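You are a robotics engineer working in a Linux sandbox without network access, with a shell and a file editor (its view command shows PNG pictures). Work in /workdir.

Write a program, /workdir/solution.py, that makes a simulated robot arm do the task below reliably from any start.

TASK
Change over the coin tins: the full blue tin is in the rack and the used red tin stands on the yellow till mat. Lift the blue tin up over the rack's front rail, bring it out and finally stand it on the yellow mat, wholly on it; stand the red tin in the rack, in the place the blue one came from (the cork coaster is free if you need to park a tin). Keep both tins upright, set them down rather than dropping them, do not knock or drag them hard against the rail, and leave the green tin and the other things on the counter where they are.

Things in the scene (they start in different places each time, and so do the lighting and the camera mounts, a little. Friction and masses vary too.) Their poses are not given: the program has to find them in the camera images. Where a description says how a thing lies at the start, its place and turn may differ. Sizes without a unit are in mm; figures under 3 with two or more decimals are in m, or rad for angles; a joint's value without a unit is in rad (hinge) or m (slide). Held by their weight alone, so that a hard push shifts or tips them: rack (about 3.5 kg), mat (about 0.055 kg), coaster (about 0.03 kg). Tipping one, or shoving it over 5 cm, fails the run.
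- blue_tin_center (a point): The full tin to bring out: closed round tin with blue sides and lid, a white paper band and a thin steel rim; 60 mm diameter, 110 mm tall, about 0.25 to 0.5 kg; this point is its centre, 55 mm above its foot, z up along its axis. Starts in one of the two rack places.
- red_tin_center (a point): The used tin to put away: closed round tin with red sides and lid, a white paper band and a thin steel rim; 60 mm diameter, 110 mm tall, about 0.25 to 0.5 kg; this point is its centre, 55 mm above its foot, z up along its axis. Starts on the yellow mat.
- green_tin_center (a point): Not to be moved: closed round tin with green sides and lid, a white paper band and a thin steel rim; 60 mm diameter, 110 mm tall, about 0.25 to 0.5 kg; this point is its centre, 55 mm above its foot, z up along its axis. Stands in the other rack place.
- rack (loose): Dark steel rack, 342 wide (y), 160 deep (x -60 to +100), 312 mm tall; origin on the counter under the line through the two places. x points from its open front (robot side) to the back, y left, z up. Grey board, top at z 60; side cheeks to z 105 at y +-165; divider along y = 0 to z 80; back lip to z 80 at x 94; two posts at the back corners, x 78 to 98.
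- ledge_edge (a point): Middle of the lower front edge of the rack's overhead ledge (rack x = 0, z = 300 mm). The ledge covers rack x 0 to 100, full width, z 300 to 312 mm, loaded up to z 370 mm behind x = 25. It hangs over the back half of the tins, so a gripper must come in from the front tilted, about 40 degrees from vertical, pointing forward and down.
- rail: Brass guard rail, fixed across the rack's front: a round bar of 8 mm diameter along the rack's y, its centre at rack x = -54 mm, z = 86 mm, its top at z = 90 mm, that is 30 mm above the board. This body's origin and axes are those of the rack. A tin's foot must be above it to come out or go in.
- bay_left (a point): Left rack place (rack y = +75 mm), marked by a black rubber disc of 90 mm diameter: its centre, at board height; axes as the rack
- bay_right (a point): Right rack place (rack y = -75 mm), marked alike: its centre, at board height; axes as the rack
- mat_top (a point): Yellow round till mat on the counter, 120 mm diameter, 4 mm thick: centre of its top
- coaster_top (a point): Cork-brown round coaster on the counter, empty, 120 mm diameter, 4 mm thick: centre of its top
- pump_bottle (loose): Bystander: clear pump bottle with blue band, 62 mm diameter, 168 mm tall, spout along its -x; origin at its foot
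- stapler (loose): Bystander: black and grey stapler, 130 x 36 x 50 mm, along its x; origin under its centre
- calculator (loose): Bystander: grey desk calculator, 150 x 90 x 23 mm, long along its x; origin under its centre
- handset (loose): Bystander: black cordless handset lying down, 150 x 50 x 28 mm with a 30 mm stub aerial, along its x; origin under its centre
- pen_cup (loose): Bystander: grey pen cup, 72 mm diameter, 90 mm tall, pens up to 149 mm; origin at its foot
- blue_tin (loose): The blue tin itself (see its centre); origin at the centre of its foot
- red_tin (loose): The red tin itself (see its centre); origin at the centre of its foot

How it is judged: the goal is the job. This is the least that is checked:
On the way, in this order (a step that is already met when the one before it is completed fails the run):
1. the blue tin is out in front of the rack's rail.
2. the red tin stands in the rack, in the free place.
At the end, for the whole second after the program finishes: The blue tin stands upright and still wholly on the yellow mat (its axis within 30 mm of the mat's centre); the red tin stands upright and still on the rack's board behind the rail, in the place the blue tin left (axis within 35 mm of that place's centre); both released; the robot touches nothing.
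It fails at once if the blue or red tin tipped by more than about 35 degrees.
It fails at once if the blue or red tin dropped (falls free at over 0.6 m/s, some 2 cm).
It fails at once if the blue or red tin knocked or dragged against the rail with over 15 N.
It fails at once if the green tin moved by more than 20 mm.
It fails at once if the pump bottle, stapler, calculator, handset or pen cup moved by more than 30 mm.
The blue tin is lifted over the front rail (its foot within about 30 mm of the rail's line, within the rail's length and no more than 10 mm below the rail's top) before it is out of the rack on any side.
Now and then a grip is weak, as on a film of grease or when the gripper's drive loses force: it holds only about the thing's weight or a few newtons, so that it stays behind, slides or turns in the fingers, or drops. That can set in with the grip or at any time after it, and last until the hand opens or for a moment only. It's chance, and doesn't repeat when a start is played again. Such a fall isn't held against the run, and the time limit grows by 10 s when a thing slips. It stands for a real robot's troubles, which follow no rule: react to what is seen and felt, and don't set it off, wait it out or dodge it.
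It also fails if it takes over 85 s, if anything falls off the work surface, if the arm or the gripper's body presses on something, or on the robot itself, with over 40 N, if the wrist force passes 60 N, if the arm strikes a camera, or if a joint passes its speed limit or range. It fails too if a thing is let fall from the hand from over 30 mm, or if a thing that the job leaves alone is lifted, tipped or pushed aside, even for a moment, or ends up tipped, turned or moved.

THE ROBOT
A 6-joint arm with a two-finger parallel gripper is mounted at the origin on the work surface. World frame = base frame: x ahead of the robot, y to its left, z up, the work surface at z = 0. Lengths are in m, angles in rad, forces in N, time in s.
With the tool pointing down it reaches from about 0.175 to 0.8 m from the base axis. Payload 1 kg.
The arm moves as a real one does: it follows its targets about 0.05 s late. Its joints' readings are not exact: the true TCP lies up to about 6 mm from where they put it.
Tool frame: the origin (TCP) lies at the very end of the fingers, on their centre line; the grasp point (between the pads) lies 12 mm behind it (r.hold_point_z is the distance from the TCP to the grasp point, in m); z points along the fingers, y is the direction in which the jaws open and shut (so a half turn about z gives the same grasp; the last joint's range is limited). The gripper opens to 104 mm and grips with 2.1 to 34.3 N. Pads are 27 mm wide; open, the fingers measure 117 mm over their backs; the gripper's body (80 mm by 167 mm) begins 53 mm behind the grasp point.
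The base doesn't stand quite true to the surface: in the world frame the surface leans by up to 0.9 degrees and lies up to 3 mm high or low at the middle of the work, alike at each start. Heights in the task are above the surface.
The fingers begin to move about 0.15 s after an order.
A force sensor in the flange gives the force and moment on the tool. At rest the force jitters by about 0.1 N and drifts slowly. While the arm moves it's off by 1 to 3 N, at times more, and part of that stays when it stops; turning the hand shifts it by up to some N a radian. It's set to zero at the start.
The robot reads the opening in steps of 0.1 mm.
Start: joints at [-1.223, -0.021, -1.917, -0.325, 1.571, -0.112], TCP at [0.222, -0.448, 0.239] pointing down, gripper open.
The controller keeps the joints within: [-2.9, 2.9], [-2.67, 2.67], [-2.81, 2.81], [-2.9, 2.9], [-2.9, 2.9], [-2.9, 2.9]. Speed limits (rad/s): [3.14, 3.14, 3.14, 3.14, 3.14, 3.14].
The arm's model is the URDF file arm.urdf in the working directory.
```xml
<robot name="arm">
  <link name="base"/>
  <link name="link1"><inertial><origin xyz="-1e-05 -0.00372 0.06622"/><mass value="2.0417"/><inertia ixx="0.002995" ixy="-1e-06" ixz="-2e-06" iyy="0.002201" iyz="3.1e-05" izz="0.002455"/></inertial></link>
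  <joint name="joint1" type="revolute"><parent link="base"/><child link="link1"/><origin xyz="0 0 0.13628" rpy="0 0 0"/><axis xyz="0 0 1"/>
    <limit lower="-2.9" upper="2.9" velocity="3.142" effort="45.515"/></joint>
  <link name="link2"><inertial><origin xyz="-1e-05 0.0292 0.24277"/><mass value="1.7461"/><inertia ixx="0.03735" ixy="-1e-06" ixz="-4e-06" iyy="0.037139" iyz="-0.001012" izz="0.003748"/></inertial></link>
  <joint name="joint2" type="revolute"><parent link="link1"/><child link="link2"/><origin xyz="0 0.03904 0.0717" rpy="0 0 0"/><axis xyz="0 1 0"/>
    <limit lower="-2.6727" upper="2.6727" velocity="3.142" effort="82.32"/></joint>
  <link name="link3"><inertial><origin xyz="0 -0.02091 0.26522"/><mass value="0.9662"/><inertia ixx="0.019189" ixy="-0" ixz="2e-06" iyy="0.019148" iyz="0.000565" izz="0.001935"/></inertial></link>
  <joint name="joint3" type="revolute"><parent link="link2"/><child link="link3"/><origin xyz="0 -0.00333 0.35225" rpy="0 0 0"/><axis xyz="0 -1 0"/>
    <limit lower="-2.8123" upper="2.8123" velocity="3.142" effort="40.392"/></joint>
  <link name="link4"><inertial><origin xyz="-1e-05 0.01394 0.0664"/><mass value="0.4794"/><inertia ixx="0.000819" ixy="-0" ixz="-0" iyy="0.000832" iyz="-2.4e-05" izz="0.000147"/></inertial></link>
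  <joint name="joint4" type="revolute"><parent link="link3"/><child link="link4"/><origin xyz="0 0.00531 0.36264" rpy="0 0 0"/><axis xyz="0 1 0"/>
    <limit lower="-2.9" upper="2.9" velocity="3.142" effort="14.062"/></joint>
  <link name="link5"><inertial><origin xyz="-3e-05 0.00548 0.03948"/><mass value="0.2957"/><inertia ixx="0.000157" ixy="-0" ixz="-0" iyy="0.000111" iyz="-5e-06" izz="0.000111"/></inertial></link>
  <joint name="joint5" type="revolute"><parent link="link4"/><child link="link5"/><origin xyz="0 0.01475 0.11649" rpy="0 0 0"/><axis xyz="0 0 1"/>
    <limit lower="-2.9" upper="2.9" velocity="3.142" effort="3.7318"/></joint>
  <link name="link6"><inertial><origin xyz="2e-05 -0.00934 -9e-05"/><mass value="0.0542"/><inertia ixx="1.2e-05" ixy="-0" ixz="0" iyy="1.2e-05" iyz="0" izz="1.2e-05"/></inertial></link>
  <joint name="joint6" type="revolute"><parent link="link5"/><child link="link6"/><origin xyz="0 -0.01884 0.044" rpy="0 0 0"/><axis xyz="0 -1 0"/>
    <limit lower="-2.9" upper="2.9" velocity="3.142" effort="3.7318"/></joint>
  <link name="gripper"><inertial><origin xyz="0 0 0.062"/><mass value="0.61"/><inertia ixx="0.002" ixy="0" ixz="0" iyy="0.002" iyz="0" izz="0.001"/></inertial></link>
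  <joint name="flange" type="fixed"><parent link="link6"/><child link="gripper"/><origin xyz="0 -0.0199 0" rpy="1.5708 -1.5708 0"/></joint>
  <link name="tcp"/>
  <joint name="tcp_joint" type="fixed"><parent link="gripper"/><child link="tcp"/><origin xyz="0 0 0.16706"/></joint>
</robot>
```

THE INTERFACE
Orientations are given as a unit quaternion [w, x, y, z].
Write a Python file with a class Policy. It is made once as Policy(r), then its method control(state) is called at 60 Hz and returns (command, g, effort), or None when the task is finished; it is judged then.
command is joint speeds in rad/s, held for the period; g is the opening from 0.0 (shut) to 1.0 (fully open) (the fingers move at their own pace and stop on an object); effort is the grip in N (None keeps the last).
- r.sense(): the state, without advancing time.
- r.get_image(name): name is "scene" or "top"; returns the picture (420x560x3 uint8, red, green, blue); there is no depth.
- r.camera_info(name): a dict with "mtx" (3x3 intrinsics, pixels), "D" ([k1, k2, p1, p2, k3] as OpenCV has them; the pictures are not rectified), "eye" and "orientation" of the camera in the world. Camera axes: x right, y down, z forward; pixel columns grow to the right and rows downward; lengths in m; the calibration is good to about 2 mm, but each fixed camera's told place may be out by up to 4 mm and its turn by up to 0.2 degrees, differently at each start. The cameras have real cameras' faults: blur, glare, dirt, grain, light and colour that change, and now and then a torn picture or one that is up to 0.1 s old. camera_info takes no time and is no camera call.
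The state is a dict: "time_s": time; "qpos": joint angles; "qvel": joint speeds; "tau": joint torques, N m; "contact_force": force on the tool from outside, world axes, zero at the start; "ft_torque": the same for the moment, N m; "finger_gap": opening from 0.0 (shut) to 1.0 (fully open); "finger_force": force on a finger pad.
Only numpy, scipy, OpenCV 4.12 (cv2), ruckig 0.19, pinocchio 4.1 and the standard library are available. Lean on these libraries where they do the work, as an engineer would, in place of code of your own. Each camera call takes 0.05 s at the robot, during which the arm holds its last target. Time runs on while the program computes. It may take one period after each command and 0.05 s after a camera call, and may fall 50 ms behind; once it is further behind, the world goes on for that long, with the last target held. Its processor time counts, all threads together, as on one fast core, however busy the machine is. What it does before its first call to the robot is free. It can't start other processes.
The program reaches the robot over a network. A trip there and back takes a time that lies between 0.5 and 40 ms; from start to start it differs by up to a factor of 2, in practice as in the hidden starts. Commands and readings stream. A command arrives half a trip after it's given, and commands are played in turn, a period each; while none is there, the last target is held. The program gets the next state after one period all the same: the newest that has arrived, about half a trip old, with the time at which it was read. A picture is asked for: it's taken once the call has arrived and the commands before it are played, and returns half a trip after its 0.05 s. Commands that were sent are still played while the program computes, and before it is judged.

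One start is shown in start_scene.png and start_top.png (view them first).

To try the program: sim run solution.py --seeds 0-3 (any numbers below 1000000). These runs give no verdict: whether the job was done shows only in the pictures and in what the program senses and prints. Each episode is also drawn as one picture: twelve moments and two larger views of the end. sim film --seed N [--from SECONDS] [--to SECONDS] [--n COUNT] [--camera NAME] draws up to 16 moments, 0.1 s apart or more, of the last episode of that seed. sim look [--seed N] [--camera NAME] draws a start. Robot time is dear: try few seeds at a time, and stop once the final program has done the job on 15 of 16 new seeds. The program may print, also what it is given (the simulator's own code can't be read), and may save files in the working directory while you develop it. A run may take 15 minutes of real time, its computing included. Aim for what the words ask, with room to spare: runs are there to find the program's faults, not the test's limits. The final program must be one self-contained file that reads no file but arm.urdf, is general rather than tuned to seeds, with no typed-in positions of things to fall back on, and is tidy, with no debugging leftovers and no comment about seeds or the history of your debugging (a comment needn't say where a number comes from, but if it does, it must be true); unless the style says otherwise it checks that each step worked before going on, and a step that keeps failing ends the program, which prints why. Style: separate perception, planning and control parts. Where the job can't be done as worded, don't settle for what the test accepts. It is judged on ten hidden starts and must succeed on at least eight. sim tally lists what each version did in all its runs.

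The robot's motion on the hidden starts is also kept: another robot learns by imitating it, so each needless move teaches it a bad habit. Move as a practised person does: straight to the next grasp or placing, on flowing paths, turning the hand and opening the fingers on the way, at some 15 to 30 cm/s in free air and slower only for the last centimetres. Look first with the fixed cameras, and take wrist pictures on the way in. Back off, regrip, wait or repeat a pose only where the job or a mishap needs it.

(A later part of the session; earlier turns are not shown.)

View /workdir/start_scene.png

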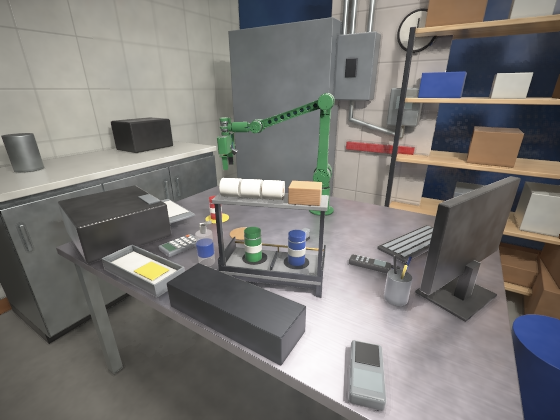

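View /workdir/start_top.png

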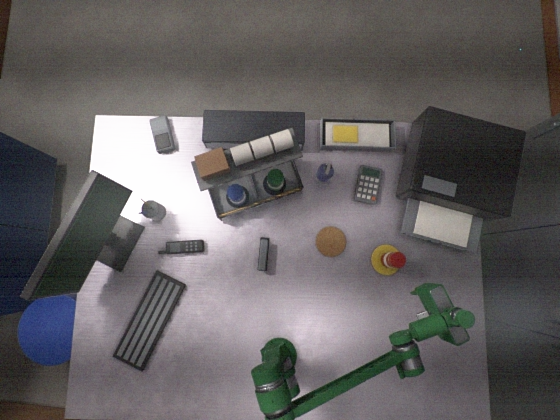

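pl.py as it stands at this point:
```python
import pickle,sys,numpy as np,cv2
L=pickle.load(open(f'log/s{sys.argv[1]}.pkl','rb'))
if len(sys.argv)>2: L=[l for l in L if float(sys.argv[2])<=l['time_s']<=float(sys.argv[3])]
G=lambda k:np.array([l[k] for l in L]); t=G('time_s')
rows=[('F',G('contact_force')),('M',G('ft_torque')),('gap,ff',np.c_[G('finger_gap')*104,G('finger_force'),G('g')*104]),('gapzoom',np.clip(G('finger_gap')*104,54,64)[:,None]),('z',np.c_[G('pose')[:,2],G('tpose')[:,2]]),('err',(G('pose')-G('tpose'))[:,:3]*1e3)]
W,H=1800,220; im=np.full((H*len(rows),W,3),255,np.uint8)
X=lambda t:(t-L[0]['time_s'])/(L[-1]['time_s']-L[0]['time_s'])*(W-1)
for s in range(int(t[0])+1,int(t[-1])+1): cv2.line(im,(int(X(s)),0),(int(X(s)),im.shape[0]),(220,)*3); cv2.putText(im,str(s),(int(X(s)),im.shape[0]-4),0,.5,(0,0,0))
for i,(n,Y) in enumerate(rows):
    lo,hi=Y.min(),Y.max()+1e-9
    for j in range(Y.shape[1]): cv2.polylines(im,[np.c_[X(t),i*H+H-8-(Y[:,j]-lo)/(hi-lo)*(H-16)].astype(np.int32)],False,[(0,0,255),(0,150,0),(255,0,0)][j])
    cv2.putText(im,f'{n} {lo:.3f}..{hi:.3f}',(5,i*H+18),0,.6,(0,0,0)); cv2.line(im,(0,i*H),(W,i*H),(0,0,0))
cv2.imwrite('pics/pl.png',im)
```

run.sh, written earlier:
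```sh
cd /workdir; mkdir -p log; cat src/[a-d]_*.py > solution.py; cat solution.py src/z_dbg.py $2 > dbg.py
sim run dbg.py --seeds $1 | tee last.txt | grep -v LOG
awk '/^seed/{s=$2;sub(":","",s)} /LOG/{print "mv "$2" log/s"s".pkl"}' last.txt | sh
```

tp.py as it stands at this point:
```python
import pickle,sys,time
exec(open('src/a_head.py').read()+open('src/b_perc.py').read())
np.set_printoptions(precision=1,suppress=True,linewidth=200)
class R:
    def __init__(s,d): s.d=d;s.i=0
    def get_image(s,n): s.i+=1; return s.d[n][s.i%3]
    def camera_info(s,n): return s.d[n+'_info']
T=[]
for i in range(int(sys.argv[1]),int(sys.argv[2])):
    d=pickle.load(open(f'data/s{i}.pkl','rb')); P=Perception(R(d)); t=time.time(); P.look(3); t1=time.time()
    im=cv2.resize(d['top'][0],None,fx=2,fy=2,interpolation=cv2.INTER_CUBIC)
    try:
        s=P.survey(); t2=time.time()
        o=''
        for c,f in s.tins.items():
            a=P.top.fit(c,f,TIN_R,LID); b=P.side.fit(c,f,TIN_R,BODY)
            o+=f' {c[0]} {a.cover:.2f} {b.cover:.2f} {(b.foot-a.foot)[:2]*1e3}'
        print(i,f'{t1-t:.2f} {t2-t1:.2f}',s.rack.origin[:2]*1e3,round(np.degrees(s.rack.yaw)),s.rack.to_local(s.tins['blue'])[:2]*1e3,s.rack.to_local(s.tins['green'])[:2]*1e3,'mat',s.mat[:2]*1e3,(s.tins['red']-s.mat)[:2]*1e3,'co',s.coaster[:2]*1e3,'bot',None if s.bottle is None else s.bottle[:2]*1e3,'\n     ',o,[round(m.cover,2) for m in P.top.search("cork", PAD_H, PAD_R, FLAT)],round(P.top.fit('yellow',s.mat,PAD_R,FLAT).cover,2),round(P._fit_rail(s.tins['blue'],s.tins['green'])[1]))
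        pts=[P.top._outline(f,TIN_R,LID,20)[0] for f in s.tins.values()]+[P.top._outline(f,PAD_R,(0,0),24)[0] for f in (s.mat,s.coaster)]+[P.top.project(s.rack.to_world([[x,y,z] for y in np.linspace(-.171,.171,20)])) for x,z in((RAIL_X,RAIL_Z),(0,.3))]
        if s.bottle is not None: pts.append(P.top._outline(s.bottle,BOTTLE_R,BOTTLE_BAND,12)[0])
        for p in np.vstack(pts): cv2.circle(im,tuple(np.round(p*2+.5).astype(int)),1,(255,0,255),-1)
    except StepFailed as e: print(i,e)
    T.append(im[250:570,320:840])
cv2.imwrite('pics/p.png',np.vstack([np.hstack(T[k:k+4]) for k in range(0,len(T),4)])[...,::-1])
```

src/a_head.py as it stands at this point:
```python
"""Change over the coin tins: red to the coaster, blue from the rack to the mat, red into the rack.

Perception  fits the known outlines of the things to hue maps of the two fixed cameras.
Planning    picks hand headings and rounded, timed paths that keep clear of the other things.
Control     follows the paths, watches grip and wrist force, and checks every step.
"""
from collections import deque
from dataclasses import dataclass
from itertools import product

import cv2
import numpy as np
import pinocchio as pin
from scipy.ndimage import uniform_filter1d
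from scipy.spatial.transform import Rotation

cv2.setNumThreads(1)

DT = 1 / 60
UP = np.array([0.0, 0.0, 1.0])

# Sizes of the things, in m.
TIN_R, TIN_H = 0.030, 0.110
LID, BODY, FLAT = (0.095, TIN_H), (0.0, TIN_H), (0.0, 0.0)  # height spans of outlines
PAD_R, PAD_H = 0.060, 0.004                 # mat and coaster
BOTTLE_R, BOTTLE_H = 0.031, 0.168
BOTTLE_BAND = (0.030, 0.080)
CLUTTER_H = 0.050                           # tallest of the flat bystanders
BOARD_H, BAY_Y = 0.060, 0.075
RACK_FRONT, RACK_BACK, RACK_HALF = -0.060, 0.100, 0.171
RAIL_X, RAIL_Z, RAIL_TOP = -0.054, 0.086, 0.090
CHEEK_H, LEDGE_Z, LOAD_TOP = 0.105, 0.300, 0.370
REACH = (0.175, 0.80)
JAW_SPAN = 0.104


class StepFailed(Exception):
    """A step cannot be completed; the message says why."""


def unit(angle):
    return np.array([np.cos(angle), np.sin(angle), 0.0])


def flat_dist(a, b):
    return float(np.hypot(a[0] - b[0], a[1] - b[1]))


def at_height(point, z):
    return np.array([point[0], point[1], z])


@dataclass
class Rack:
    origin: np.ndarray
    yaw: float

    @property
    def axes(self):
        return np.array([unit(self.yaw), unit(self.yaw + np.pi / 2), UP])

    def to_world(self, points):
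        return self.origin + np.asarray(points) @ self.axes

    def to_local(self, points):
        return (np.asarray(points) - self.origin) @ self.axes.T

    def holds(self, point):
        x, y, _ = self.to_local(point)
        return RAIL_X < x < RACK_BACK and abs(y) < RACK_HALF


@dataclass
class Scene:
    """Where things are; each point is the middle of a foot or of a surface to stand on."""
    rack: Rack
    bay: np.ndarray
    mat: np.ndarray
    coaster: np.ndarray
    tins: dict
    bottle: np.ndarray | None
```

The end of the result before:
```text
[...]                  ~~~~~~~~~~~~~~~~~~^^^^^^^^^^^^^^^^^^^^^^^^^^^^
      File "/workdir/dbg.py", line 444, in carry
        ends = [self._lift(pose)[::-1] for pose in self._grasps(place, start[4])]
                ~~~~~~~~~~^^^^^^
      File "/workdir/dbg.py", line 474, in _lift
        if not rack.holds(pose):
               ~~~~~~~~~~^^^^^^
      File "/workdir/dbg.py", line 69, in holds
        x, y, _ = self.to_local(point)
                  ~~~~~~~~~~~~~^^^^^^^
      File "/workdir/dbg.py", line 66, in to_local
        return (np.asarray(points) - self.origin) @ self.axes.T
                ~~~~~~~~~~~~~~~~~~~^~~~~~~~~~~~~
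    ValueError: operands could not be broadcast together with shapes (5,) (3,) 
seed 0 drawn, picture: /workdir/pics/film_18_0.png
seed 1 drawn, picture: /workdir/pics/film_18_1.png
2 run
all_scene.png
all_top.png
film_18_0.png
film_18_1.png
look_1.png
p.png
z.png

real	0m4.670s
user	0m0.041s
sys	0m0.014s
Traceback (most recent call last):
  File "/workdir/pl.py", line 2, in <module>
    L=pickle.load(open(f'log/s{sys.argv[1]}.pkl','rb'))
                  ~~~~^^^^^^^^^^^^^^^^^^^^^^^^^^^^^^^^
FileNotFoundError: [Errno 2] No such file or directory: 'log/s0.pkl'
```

```bash
cd /workdir; sed -i 's/x, y, _ = self.to_local(point)$/x, y, _ = self.to_local(point[:3])/' src/a_head.py
cat > tplan.py <<'E'
import pickle,sys,time,glob
exec(''.join(open(f).read() for f in sorted(glob.glob('src/[abc]_*.py'))))
np.set_printoptions(precision=2,suppress=True,linewidth=200)
class R:
    def __init__(s,d): s.d=d;s.i=0
    def get_image(s,n): s.i+=1; return s.d[n][s.i%3]
    def camera_info(s,n): return s.d[n+'_info']
def play(s):
    q=np.array([-1.2207,-0.019,-1.9165,-0.320,1.5725,-0.1118]);A=Arm();A.set_hand(.0115,q);pl=Planner(A,s);o='';mg=1;mt=0;low=1;Q=[]
    for c,place,tilt in (("red", s.coaster, 0.0), ("blue", s.mat, RACK_TILT), ("red", s.bay, RACK_TILT)):
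        for k in (0,1):
            t=time.time(); J=pl.carry(q,c,place) if k else pl.reach(q,c,tilt); t=time.time()-t
            P=np.array([A.pose(j) for j in J])
            if k: n=np.nonzero(P[:,2]>=place[2]+GRIP_Z)[0][-1]; J=J[:n];P=P[:n]
            g=pl._clearance(q,P,c,k).min(); q=J[-1]; mg=min(g,mg); mt=max(mt,t); C,r=A.hull(J); low=min(low,(C[...,2]-r).min()); Q.append(J)
            o+=f' | {len(J)*DT:.1f}s g{g*1e3:.0f} h{np.degrees(P[-1,3]-np.arctan2(P[-1,1],P[-1,0])):.0f} z{P[:,2].max()*1e3:.0f}'
    return o+f' cpu {mt:.2f} low {low:.3f} {np.abs(np.vstack(Q)).max(0)[2:4]}',mg,mt
S=[]
for i in range(16):
    P=Perception(R(pickle.load(open(f'data/s{i}.pkl','rb')))); P.look(3); S.append(P.survey())
    try: print(i,play(P.survey())[0])
    except StepFailed as e: print(i,e)
E
python tplan.py
```

```text
0 no clear path for the red tin
1 no clear path for the red tin
2 no clear path for the red tin
3 no clear path for the red tin
4 no clear path for the red tin
5 no clear path for the red tin
6 no clear path for the red tin
7 no clear path for the red tin
8 no clear path for the red tin
9 no clear path for the red tin
10 no clear path for the red tin
11 no clear path for the blue tin
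12 no clear path for the red tin
13 no clear path for the red tin
14 no clear path for the red tin
15 no clear path for the red tin
```

```bash
cd /workdir; cat > t2.py <<'E'
exec(open('tplan.py').read().split('S=[]')[0])
P=Perception(R(pickle.load(open(f'data/s0.pkl','rb')))); P.look(3)
o=Planner._clearance;n=[0]
def f(s,q,poses,c,k):
    g=o(s,q,poses,c,k); n[0]+=1
    if n[0]<10: print(c,k,q,poses[0],poses[-1],None if g is None else (g*1e3).round())
    return g
Planner._clearance=f
play(P.survey())
E
python t2.py 2>&1 | head -30
```

```text
red False [-1.22 -0.02 -1.92 -0.32  1.57 -0.11] [ 0.22 -0.45  0.25 -1.11 -0.01] [ 0.39 -0.41  0.09 -0.81  0.  ] [429. 418. 407. 396. 385. 374. 364. 353. 343. 332. 322. 310. 298. 286. 276. 268. 263. 261. 259. 256. 254.]
red 0 [-1.22 -0.02 -1.92 -0.32  1.57 -0.11] [ 0.22 -0.45  0.25 -1.11 -0.01] [ 0.39 -0.41  0.09 -0.81 -0.  ] [429. 429. 429. 429. 428. 428. 427. 426. 425. 424. 423. 421. 420. 418. 416. 414. 411. 409. 406. 403. 400. 396. 393. 390. 386. 382. 379. 375. 371. 368. 364. 361. 357. 353. 350. 346. 343. 339. 336.
 332. 329. 325. 321. 317. 313. 309. 305. 301. 297. 293. 290. 286. 282. 279. 276. 274. 271. 269. 267. 265. 264. 263. 262. 262. 261. 261. 260. 259. 258. 258. 257. 257. 256. 256. 255. 255. 255. 255.
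 255. 254. 254. 254. 254. 254. 254. 254. 254.]
red True [-0.9   0.42 -1.91 -0.76  1.57 -0.1 ] [ 0.39 -0.41  0.09 -0.81 -0.  ] [ 0.45 -0.21  0.09 -0.43 -0.  ] [254. 256. 259. 260. 257. 250. 239. 227. 216. 205. 194. 184. 175. 166. 159. 151. 140. 129. 118. 107.  97.  91.  80.  70.  62.]
red 1 [-0.9   0.42 -1.91 -0.76  1.57 -0.1 ] [ 0.39 -0.41  0.09 -0.81 -0.  ] [ 0.45 -0.21  0.09 -0.43  0.  ] [254. 254. 254. 254. 254. 254. 255. 255. 255. 255. 255. 256. 256. 256. 257. 257. 258. 259. 259. 260. 260. 260. 260. 259. 258. 257. 256. 254. 253. 251. 249. 247. 244. 241. 238. 235. 231. 228. 224.
 220. 217. 213. 209. 206. 202. 199. 195. 192. 188. 185. 182. 179. 176. 173. 170. 167. 164. 162. 159. 157. 154. 152. 148. 144. 141. 137. 133. 130. 126. 123. 120. 117. 114. 111. 108. 106. 103. 101.
  99.  97.  95.  94.  92.  91.  91.  89.  87.  85.  83.  81.  80.  79.  77.  76.  75.  74.  73.  73.  72.  71.  70.  70.  69.  69.  68.  68.  67.  67.  67.  66.  66.  66.  66.  65.  65.  65.  65.
  64.  64.  64.  64.  63.  63.  63.  63.  63.  62.  62.  62.  62.]
blue False [-0.54  0.25 -2.16 -0.84  1.57 -0.11] [ 0.45 -0.21  0.09 -0.43  0.  ] [0.53 0.15 0.14 0.3  0.7 ] [62. 58. 59. 62. 67. 70. 68. 66. 62. 62. 63. 64. 65. 66. 67. 69. 71. 73. 76. 79. 78. 75. 73. 73. 74. 77. 81. 80. 76. 71. 68. 68. 62. 53. 44. 35.]
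blue 0 [-0.54  0.25 -2.16 -0.84  1.57 -0.11] [ 0.45 -0.21  0.09 -0.43  0.  ] [0.53 0.15 0.14 0.3  0.7 ] [62. 62. 62. 62. 61. 61. 61. 61. 60. 60. 60. 59. 59. 58. 58. 58. 58. 58. 59. 60. 61. 61. 63. 64. 65. 67. 70. 70. 70. 69. 68. 68. 67. 67. 66. 64. 63. 62. 62. 61. 61. 62. 62. 63. 64. 64. 64. 64. 65.
 65. 65. 65. 66. 66. 66. 67. 67. 68. 68. 69. 70. 70. 71. 72. 72. 73. 74. 75. 76. 77. 78. 79. 80. 79. 78. 76. 75. 74. 74. 73. 73. 73. 72. 73. 73. 73. 74. 74. 75. 76. 77. 79. 80. 81. 81. 81. 80. 79.
 78. 77. 76. 75. 74. 73. 72. 71. 70. 69. 68. 68. 67. 67. 68. 68. 66. 63. 61. 58. 55. 53. 51. 48. 47. 45. 43. 42. 41. 40. 39. 38. 37. 37. 36. 36. 36. 36. 35. 35. 35.]
blue True [ 0.13  0.46 -2.29 -1.87  1.68 -0.13] [0.53 0.15 0.14 0.3  0.7 ] [ 0.4  -0.42  0.09 -0.54  0.7 ] [ 35.  46.  51.  41.  23.  25.  25.  25.  25.  25.  29.  38.  46.  53.  58.  62.  66.  69.  73.  77.  81.  85.  89.  93.  97. 101. 105. 109. 113. 117. 122. 126. 132. 138. 125. 112.  99.  87.  75.
  64.  54.  45.  33.  20.   7.   0.   0.   0.   0.   0.   9.   7.   5.   5.]
blue True [ 0.13  0.46 -2.29 -1.87  1.68 -0.13] [0.53 0.15 0.14 0.3  0.7 ] [ 0.4  -0.42  0.09 -0.28  0.7 ] [ 35.  47.  51.  41.  23.  25.  25.  25.  25.  25.  29.  38.  47.  54.  59.  62.  66.  70.  74.  78.  82.  86.  90.  94.  98. 103. 107. 111. 115. 119. 124. 129. 136. 130. 117. 103.  91.  78.  66.
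  55.  45.  36.  22.   8.   0.   0.   0.   0.   0.  11.   6.   4.   4.]
blue True [ 0.13  0.46 -2.29 -1.87  1.68 -0.13] [0.53 0.15 0.14 0.3  0.7 ] [ 0.4  -0.42  0.09 -0.01  0.7 ] [ 35.  47.  51.  41.  24.  25.  25.  25.  25.  25.  30.  39.  47.  54.  59.  63.  67.  71.  75.  79.  83.  87.  92.  96. 100. 104. 109. 113. 117. 122. 127. 133. 124. 113. 103.  94.  83.  71.  59.
  49.  39.  25.  10.   0.   0.   0.   0.   0.   8.   3.   2.   1.]
Traceback (most recent call last):
  File "/workdir/t2.py", line 9, in <module>
    play(P.survey())
    ~~~~^^^^^^^^^^^^
  File "<string>", line 12, in play
  File "<string>", line 445, in carry
  File "<string>", line 508, in _route
StepFailed: no clear path for the red tin
```

```bash
cd /workdir; sed -i "s/^    return o+f' cpu/        s.tins[c]=place\n    return o+f' cpu/" tplan.py; python tplan.py && sh run.sh 0-3; python pl.py 0
```

View /workdir/pics/pl.png

```text
0  | 1.4s g254 h-0 z248 | 2.2s g62 h-0 z156 | 2.5s g6 h2 z216 | 4.0s g20 h15 z226 | 2.0s g6 h-0 z165 | 3.0s g24 h2 z196 cpu 0.06 low 0.070 [2.67 2.17]
1  | 1.9s g180 h-0 z248 | 2.1s g75 h-0 z156 | 2.2s g6 h27 z215 | 3.3s g22 h30 z196 | 2.0s g6 h15 z165 | 2.5s g23 h27 z196 cpu 0.02 low 0.070 [2.45 1.94]
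2  | 1.4s g296 h-0 z248 | 2.1s g122 h-0 z156 | 3.0s g6 h-7 z217 | 4.2s g25 h15 z196 | 1.9s g6 h-0 z165 | 3.5s g23 h-7 z196 cpu 0.01 low 0.070 [2.71 2.11]
3  | 1.6s g187 h-0 z248 | 2.3s g41 h-0 z156 | 2.2s g6 h4 z215 | 3.8s g26 h15 z226 | 2.1s g6 h-0 z165 | 2.6s g23 h4 z196 cpu 0.05 low 0.070 [2.75 2.27]
4  | 1.9s g160 h-0 z248 | 1.9s g160 h15 z156 | 3.0s g6 h15 z217 | 2.9s g23 h30 z196 | 1.8s g6 h30 z165 | 3.3s g23 h15 z196 cpu 0.01 low 0.070 [2.7  1.97]
5  | 1.8s g131 h-0 z248 | 2.0s g45 h-0 z156 | 2.0s g6 h28 z213 | 2.9s g26 h45 z226 | 1.8s g6 h30 z165 | 2.0s g23 h29 z196 cpu 0.05 low 0.070 [2.68 1.96]
6  | 2.6s g37 h-15 z248 | 2.5s g37 h-0 z156 | 3.5s g6 h-0 z218 | 2.9s g25 h15 z196 | 2.3s g6 h15 z166 | 4.0s g23 h-0 z196 cpu 0.01 low 0.070 [2.61 1.96]
7  | 2.4s g44 h-0 z248 | 2.0s g44 h15 z156 | 3.1s g6 h10 z217 | 3.2s g19 h15 z196 | 1.8s g6 h15 z165 | 3.5s g23 h10 z196 cpu 0.01 low 0.070 [2.71 1.99]
8  | 2.4s g34 h-15 z248 | 2.2s g34 h-0 z156 | 3.1s g6 h20 z217 | 2.7s g25 h30 z196 | 2.0s g6 h15 z165 | 3.5s g21 h20 z196 cpu 0.01 low 0.070 [2.6  1.85]
9  | 1.9s g159 h-0 z248 | 1.9s g96 h-0 z156 | 2.6s g6 h1 z216 | 3.9s g22 h15 z226 | 1.8s g6 h15 z165 | 3.0s g23 h1 z196 cpu 0.08 low 0.070 [2.64 2.11]
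10  | 1.6s g232 h-0 z248 | 2.0s g125 h-0 z156 | 2.7s g6 h-1 z216 | 4.2s g27 h15 z226 | 1.9s g6 h-0 z165 | 3.2s g23 h-0 z196 cpu 0.08 low 0.070 [2.61 2.15]
11  | 1.9s g147 h-0 z248 | 2.0s g64 h-0 z156 | 2.7s g6 h-3 z216 | 3.8s g20 h15 z196 | 1.8s g6 h-0 z165 | 3.3s g23 h-3 z196 cpu 0.01 low 0.070 [2.58 1.98]
12  | 2.6s g88 h-15 z248 | 2.1s g88 h-0 z156 | 3.3s g6 h-10 z217 | 3.1s g21 h15 z196 | 1.9s g6 h15 z165 | 3.8s g23 h-10 z196 cpu 0.01 low 0.070 [2.54 2.  ]
13  | 2.1s g120 h-15 z248 | 2.0s g40 h-15 z156 | 2.1s g6 h3 z214 | 3.2s g24 h30 z196 | 1.8s g6 h15 z165 | 2.4s g23 h3 z196 cpu 0.05 low 0.070 [2.75 2.11]
14  | 2.4s g60 h-15 z248 | 2.2s g60 h-0 z156 | 2.6s g6 h35 z216 | 2.1s g23 h30 z196 | 2.0s g6 h15 z165 | 3.2s g24 h35 z226 cpu 0.02 low 0.070 [2.71 2.09]
15  | 2.5s g43 h-15 z248 | 2.1s g43 h-0 z156 | 3.0s g6 h-1 z217 | 2.8s g25 h15 z196 | 1.9s g6 h15 z165 | 3.4s g24 h-1 z196 cpu 0.01 low 0.070 [2.66 2.07]
seed 0: ran (23.28 s, 0.17 s of it while the program computed)
  peaks (forces smoothed over 0.04 s; joint_speed as a share of its limit): {'wrist_N': 5.71, 'joint_speed': 0.38}
  printed:
    touch [ 0.64013284 -1.67368942  2.17932293]
    touch [-0.33570858 -1.72645753  5.06743851]
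    touch [ 1.46076533 -1.23820819  2.11879491]
seed 1: ran (21.96 s, 0.11 s of it while the program computed)
  peaks (forces smoothed over 0.04 s; joint_speed as a share of its limit): {'wrist_N': 6.12, 'joint_speed': 0.33}
  printed:
    touch [ 0.65920043 -2.73408336  2.38524522]
    touch [ 0.81007281 -1.16995844  1.96655419]
    touch [ 1.129977   -2.21849911  7.50931559]
seed 2: ran (24.35 s, 0.11 s of it while the program computed)
  peaks (forces smoothed over 0.04 s; joint_speed as a share of its limit): {'wrist_N': 6.38, 'joint_speed': 0.38}
  printed:
    touch [ 1.02818586 -2.3621064   2.9461911 ]
    touch [-0.21979975 -1.58064692  2.40317239]
    touch [ 1.90272463 -1.14273557  1.4857604 ]
seed 3: ran (20.54 s, 0.1 s of it while the program computed)
  peaks (forces smoothed over 0.04 s; joint_speed as a share of its limit): {'wrist_N': 5.38, 'joint_speed': 0.52}
  printed:
    touch [ 0.71363706 -2.20297945  1.68267497]
    touch [ 0.40029236 -1.70706898  6.21323544]
    touch [ 0.79667356 -1.49321448  2.18704927]
seed 0 drawn, picture: /workdir/pics/film_22_0.png
seed 1 drawn, picture: /workdir/pics/film_22_1.png
seed 2 drawn, picture: /workdir/pics/film_22_2.png
seed 3 drawn, picture: /workdir/pics/film_22_3.png
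4 run
```

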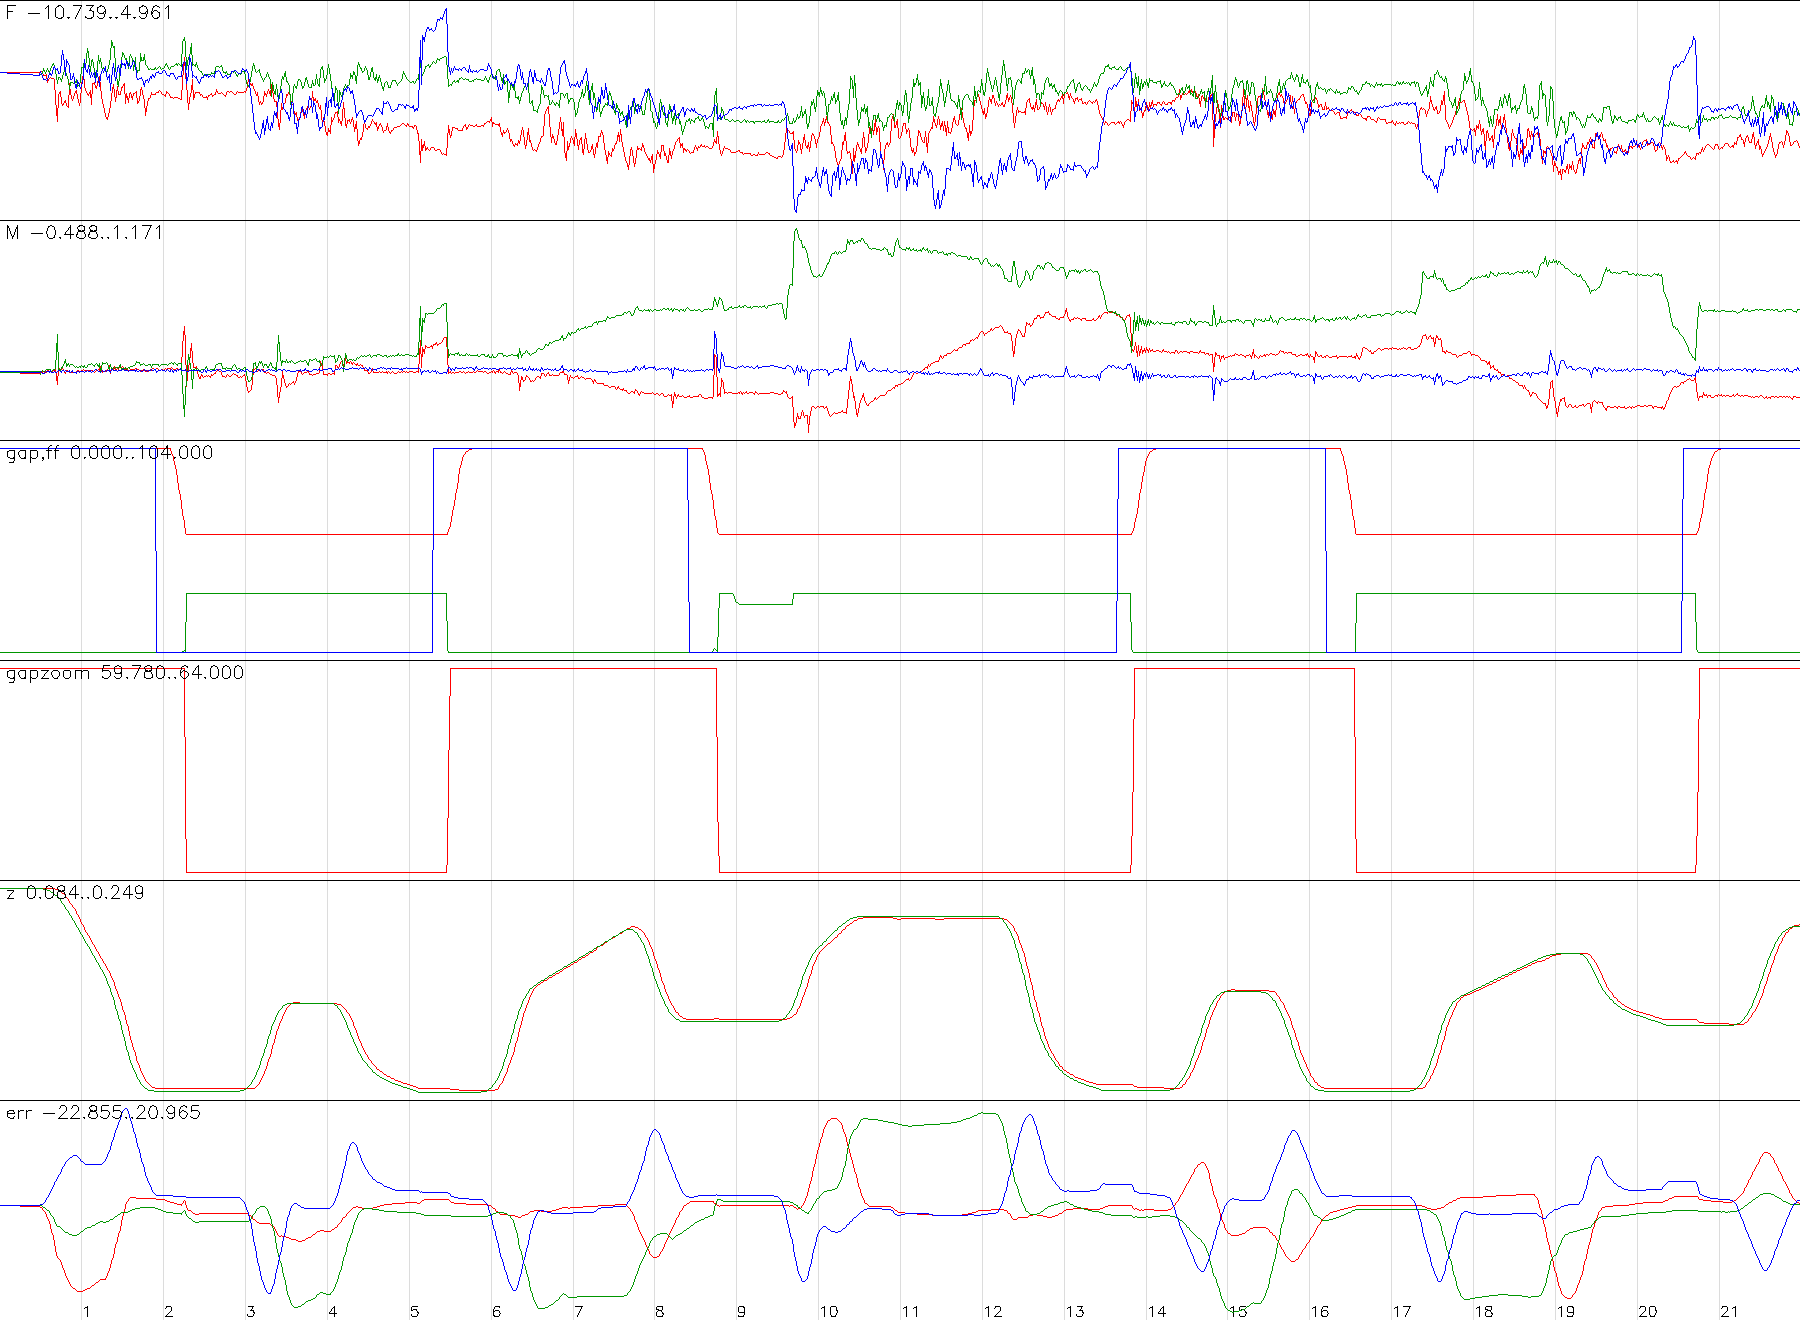

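View /workdir/pics/film_22_3.png

```bash
cd /workdir; python pl.py 1; sim tally
```

View /workdir/pics/pl.png

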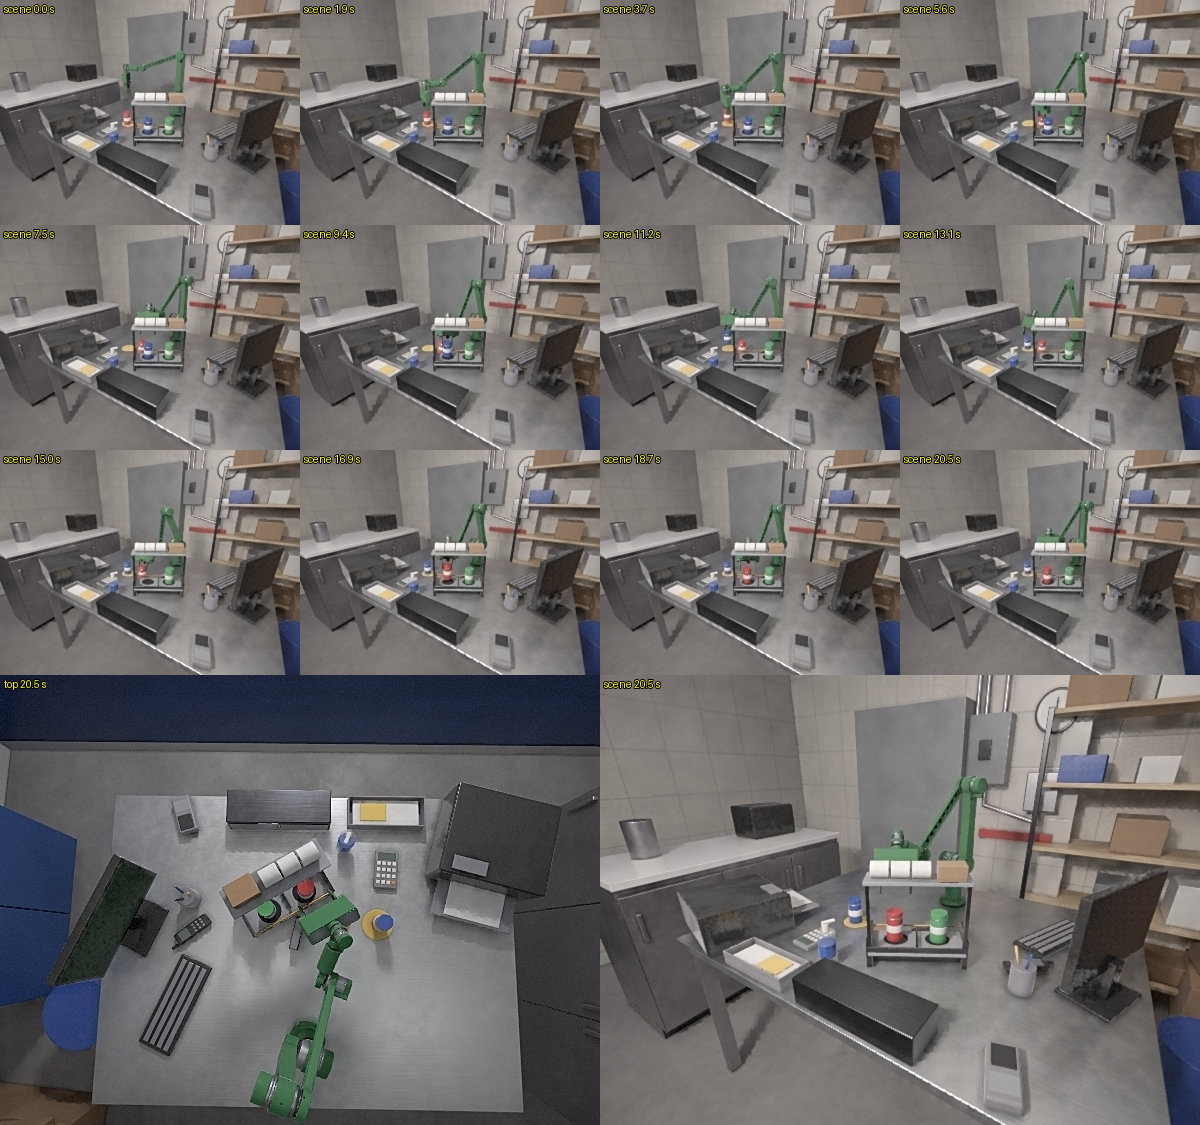

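```text
version 1, grab.py: 2 runs, on seeds 0-1; peak wrist force 0 N, highest fall 0 mm, largest shift of a thing to be left alone 0 mm
version 2, grab.py: 14 runs, on seeds 2-15; peak wrist force 0 N, highest fall 0 mm, largest shift of a thing to be left alone 0 mm
version 3, dbg.py: 2 runs, on seeds 0-1; peak wrist force 2 N, highest fall 0 mm, largest shift of a thing to be left alone 0 mm
version 4, dbg.py: 4 runs, on seeds 0-3; peak wrist force 6 N, highest fall 0 mm, largest shift of a thing to be left alone 0 mm
The program as it stands hasn't run.
```

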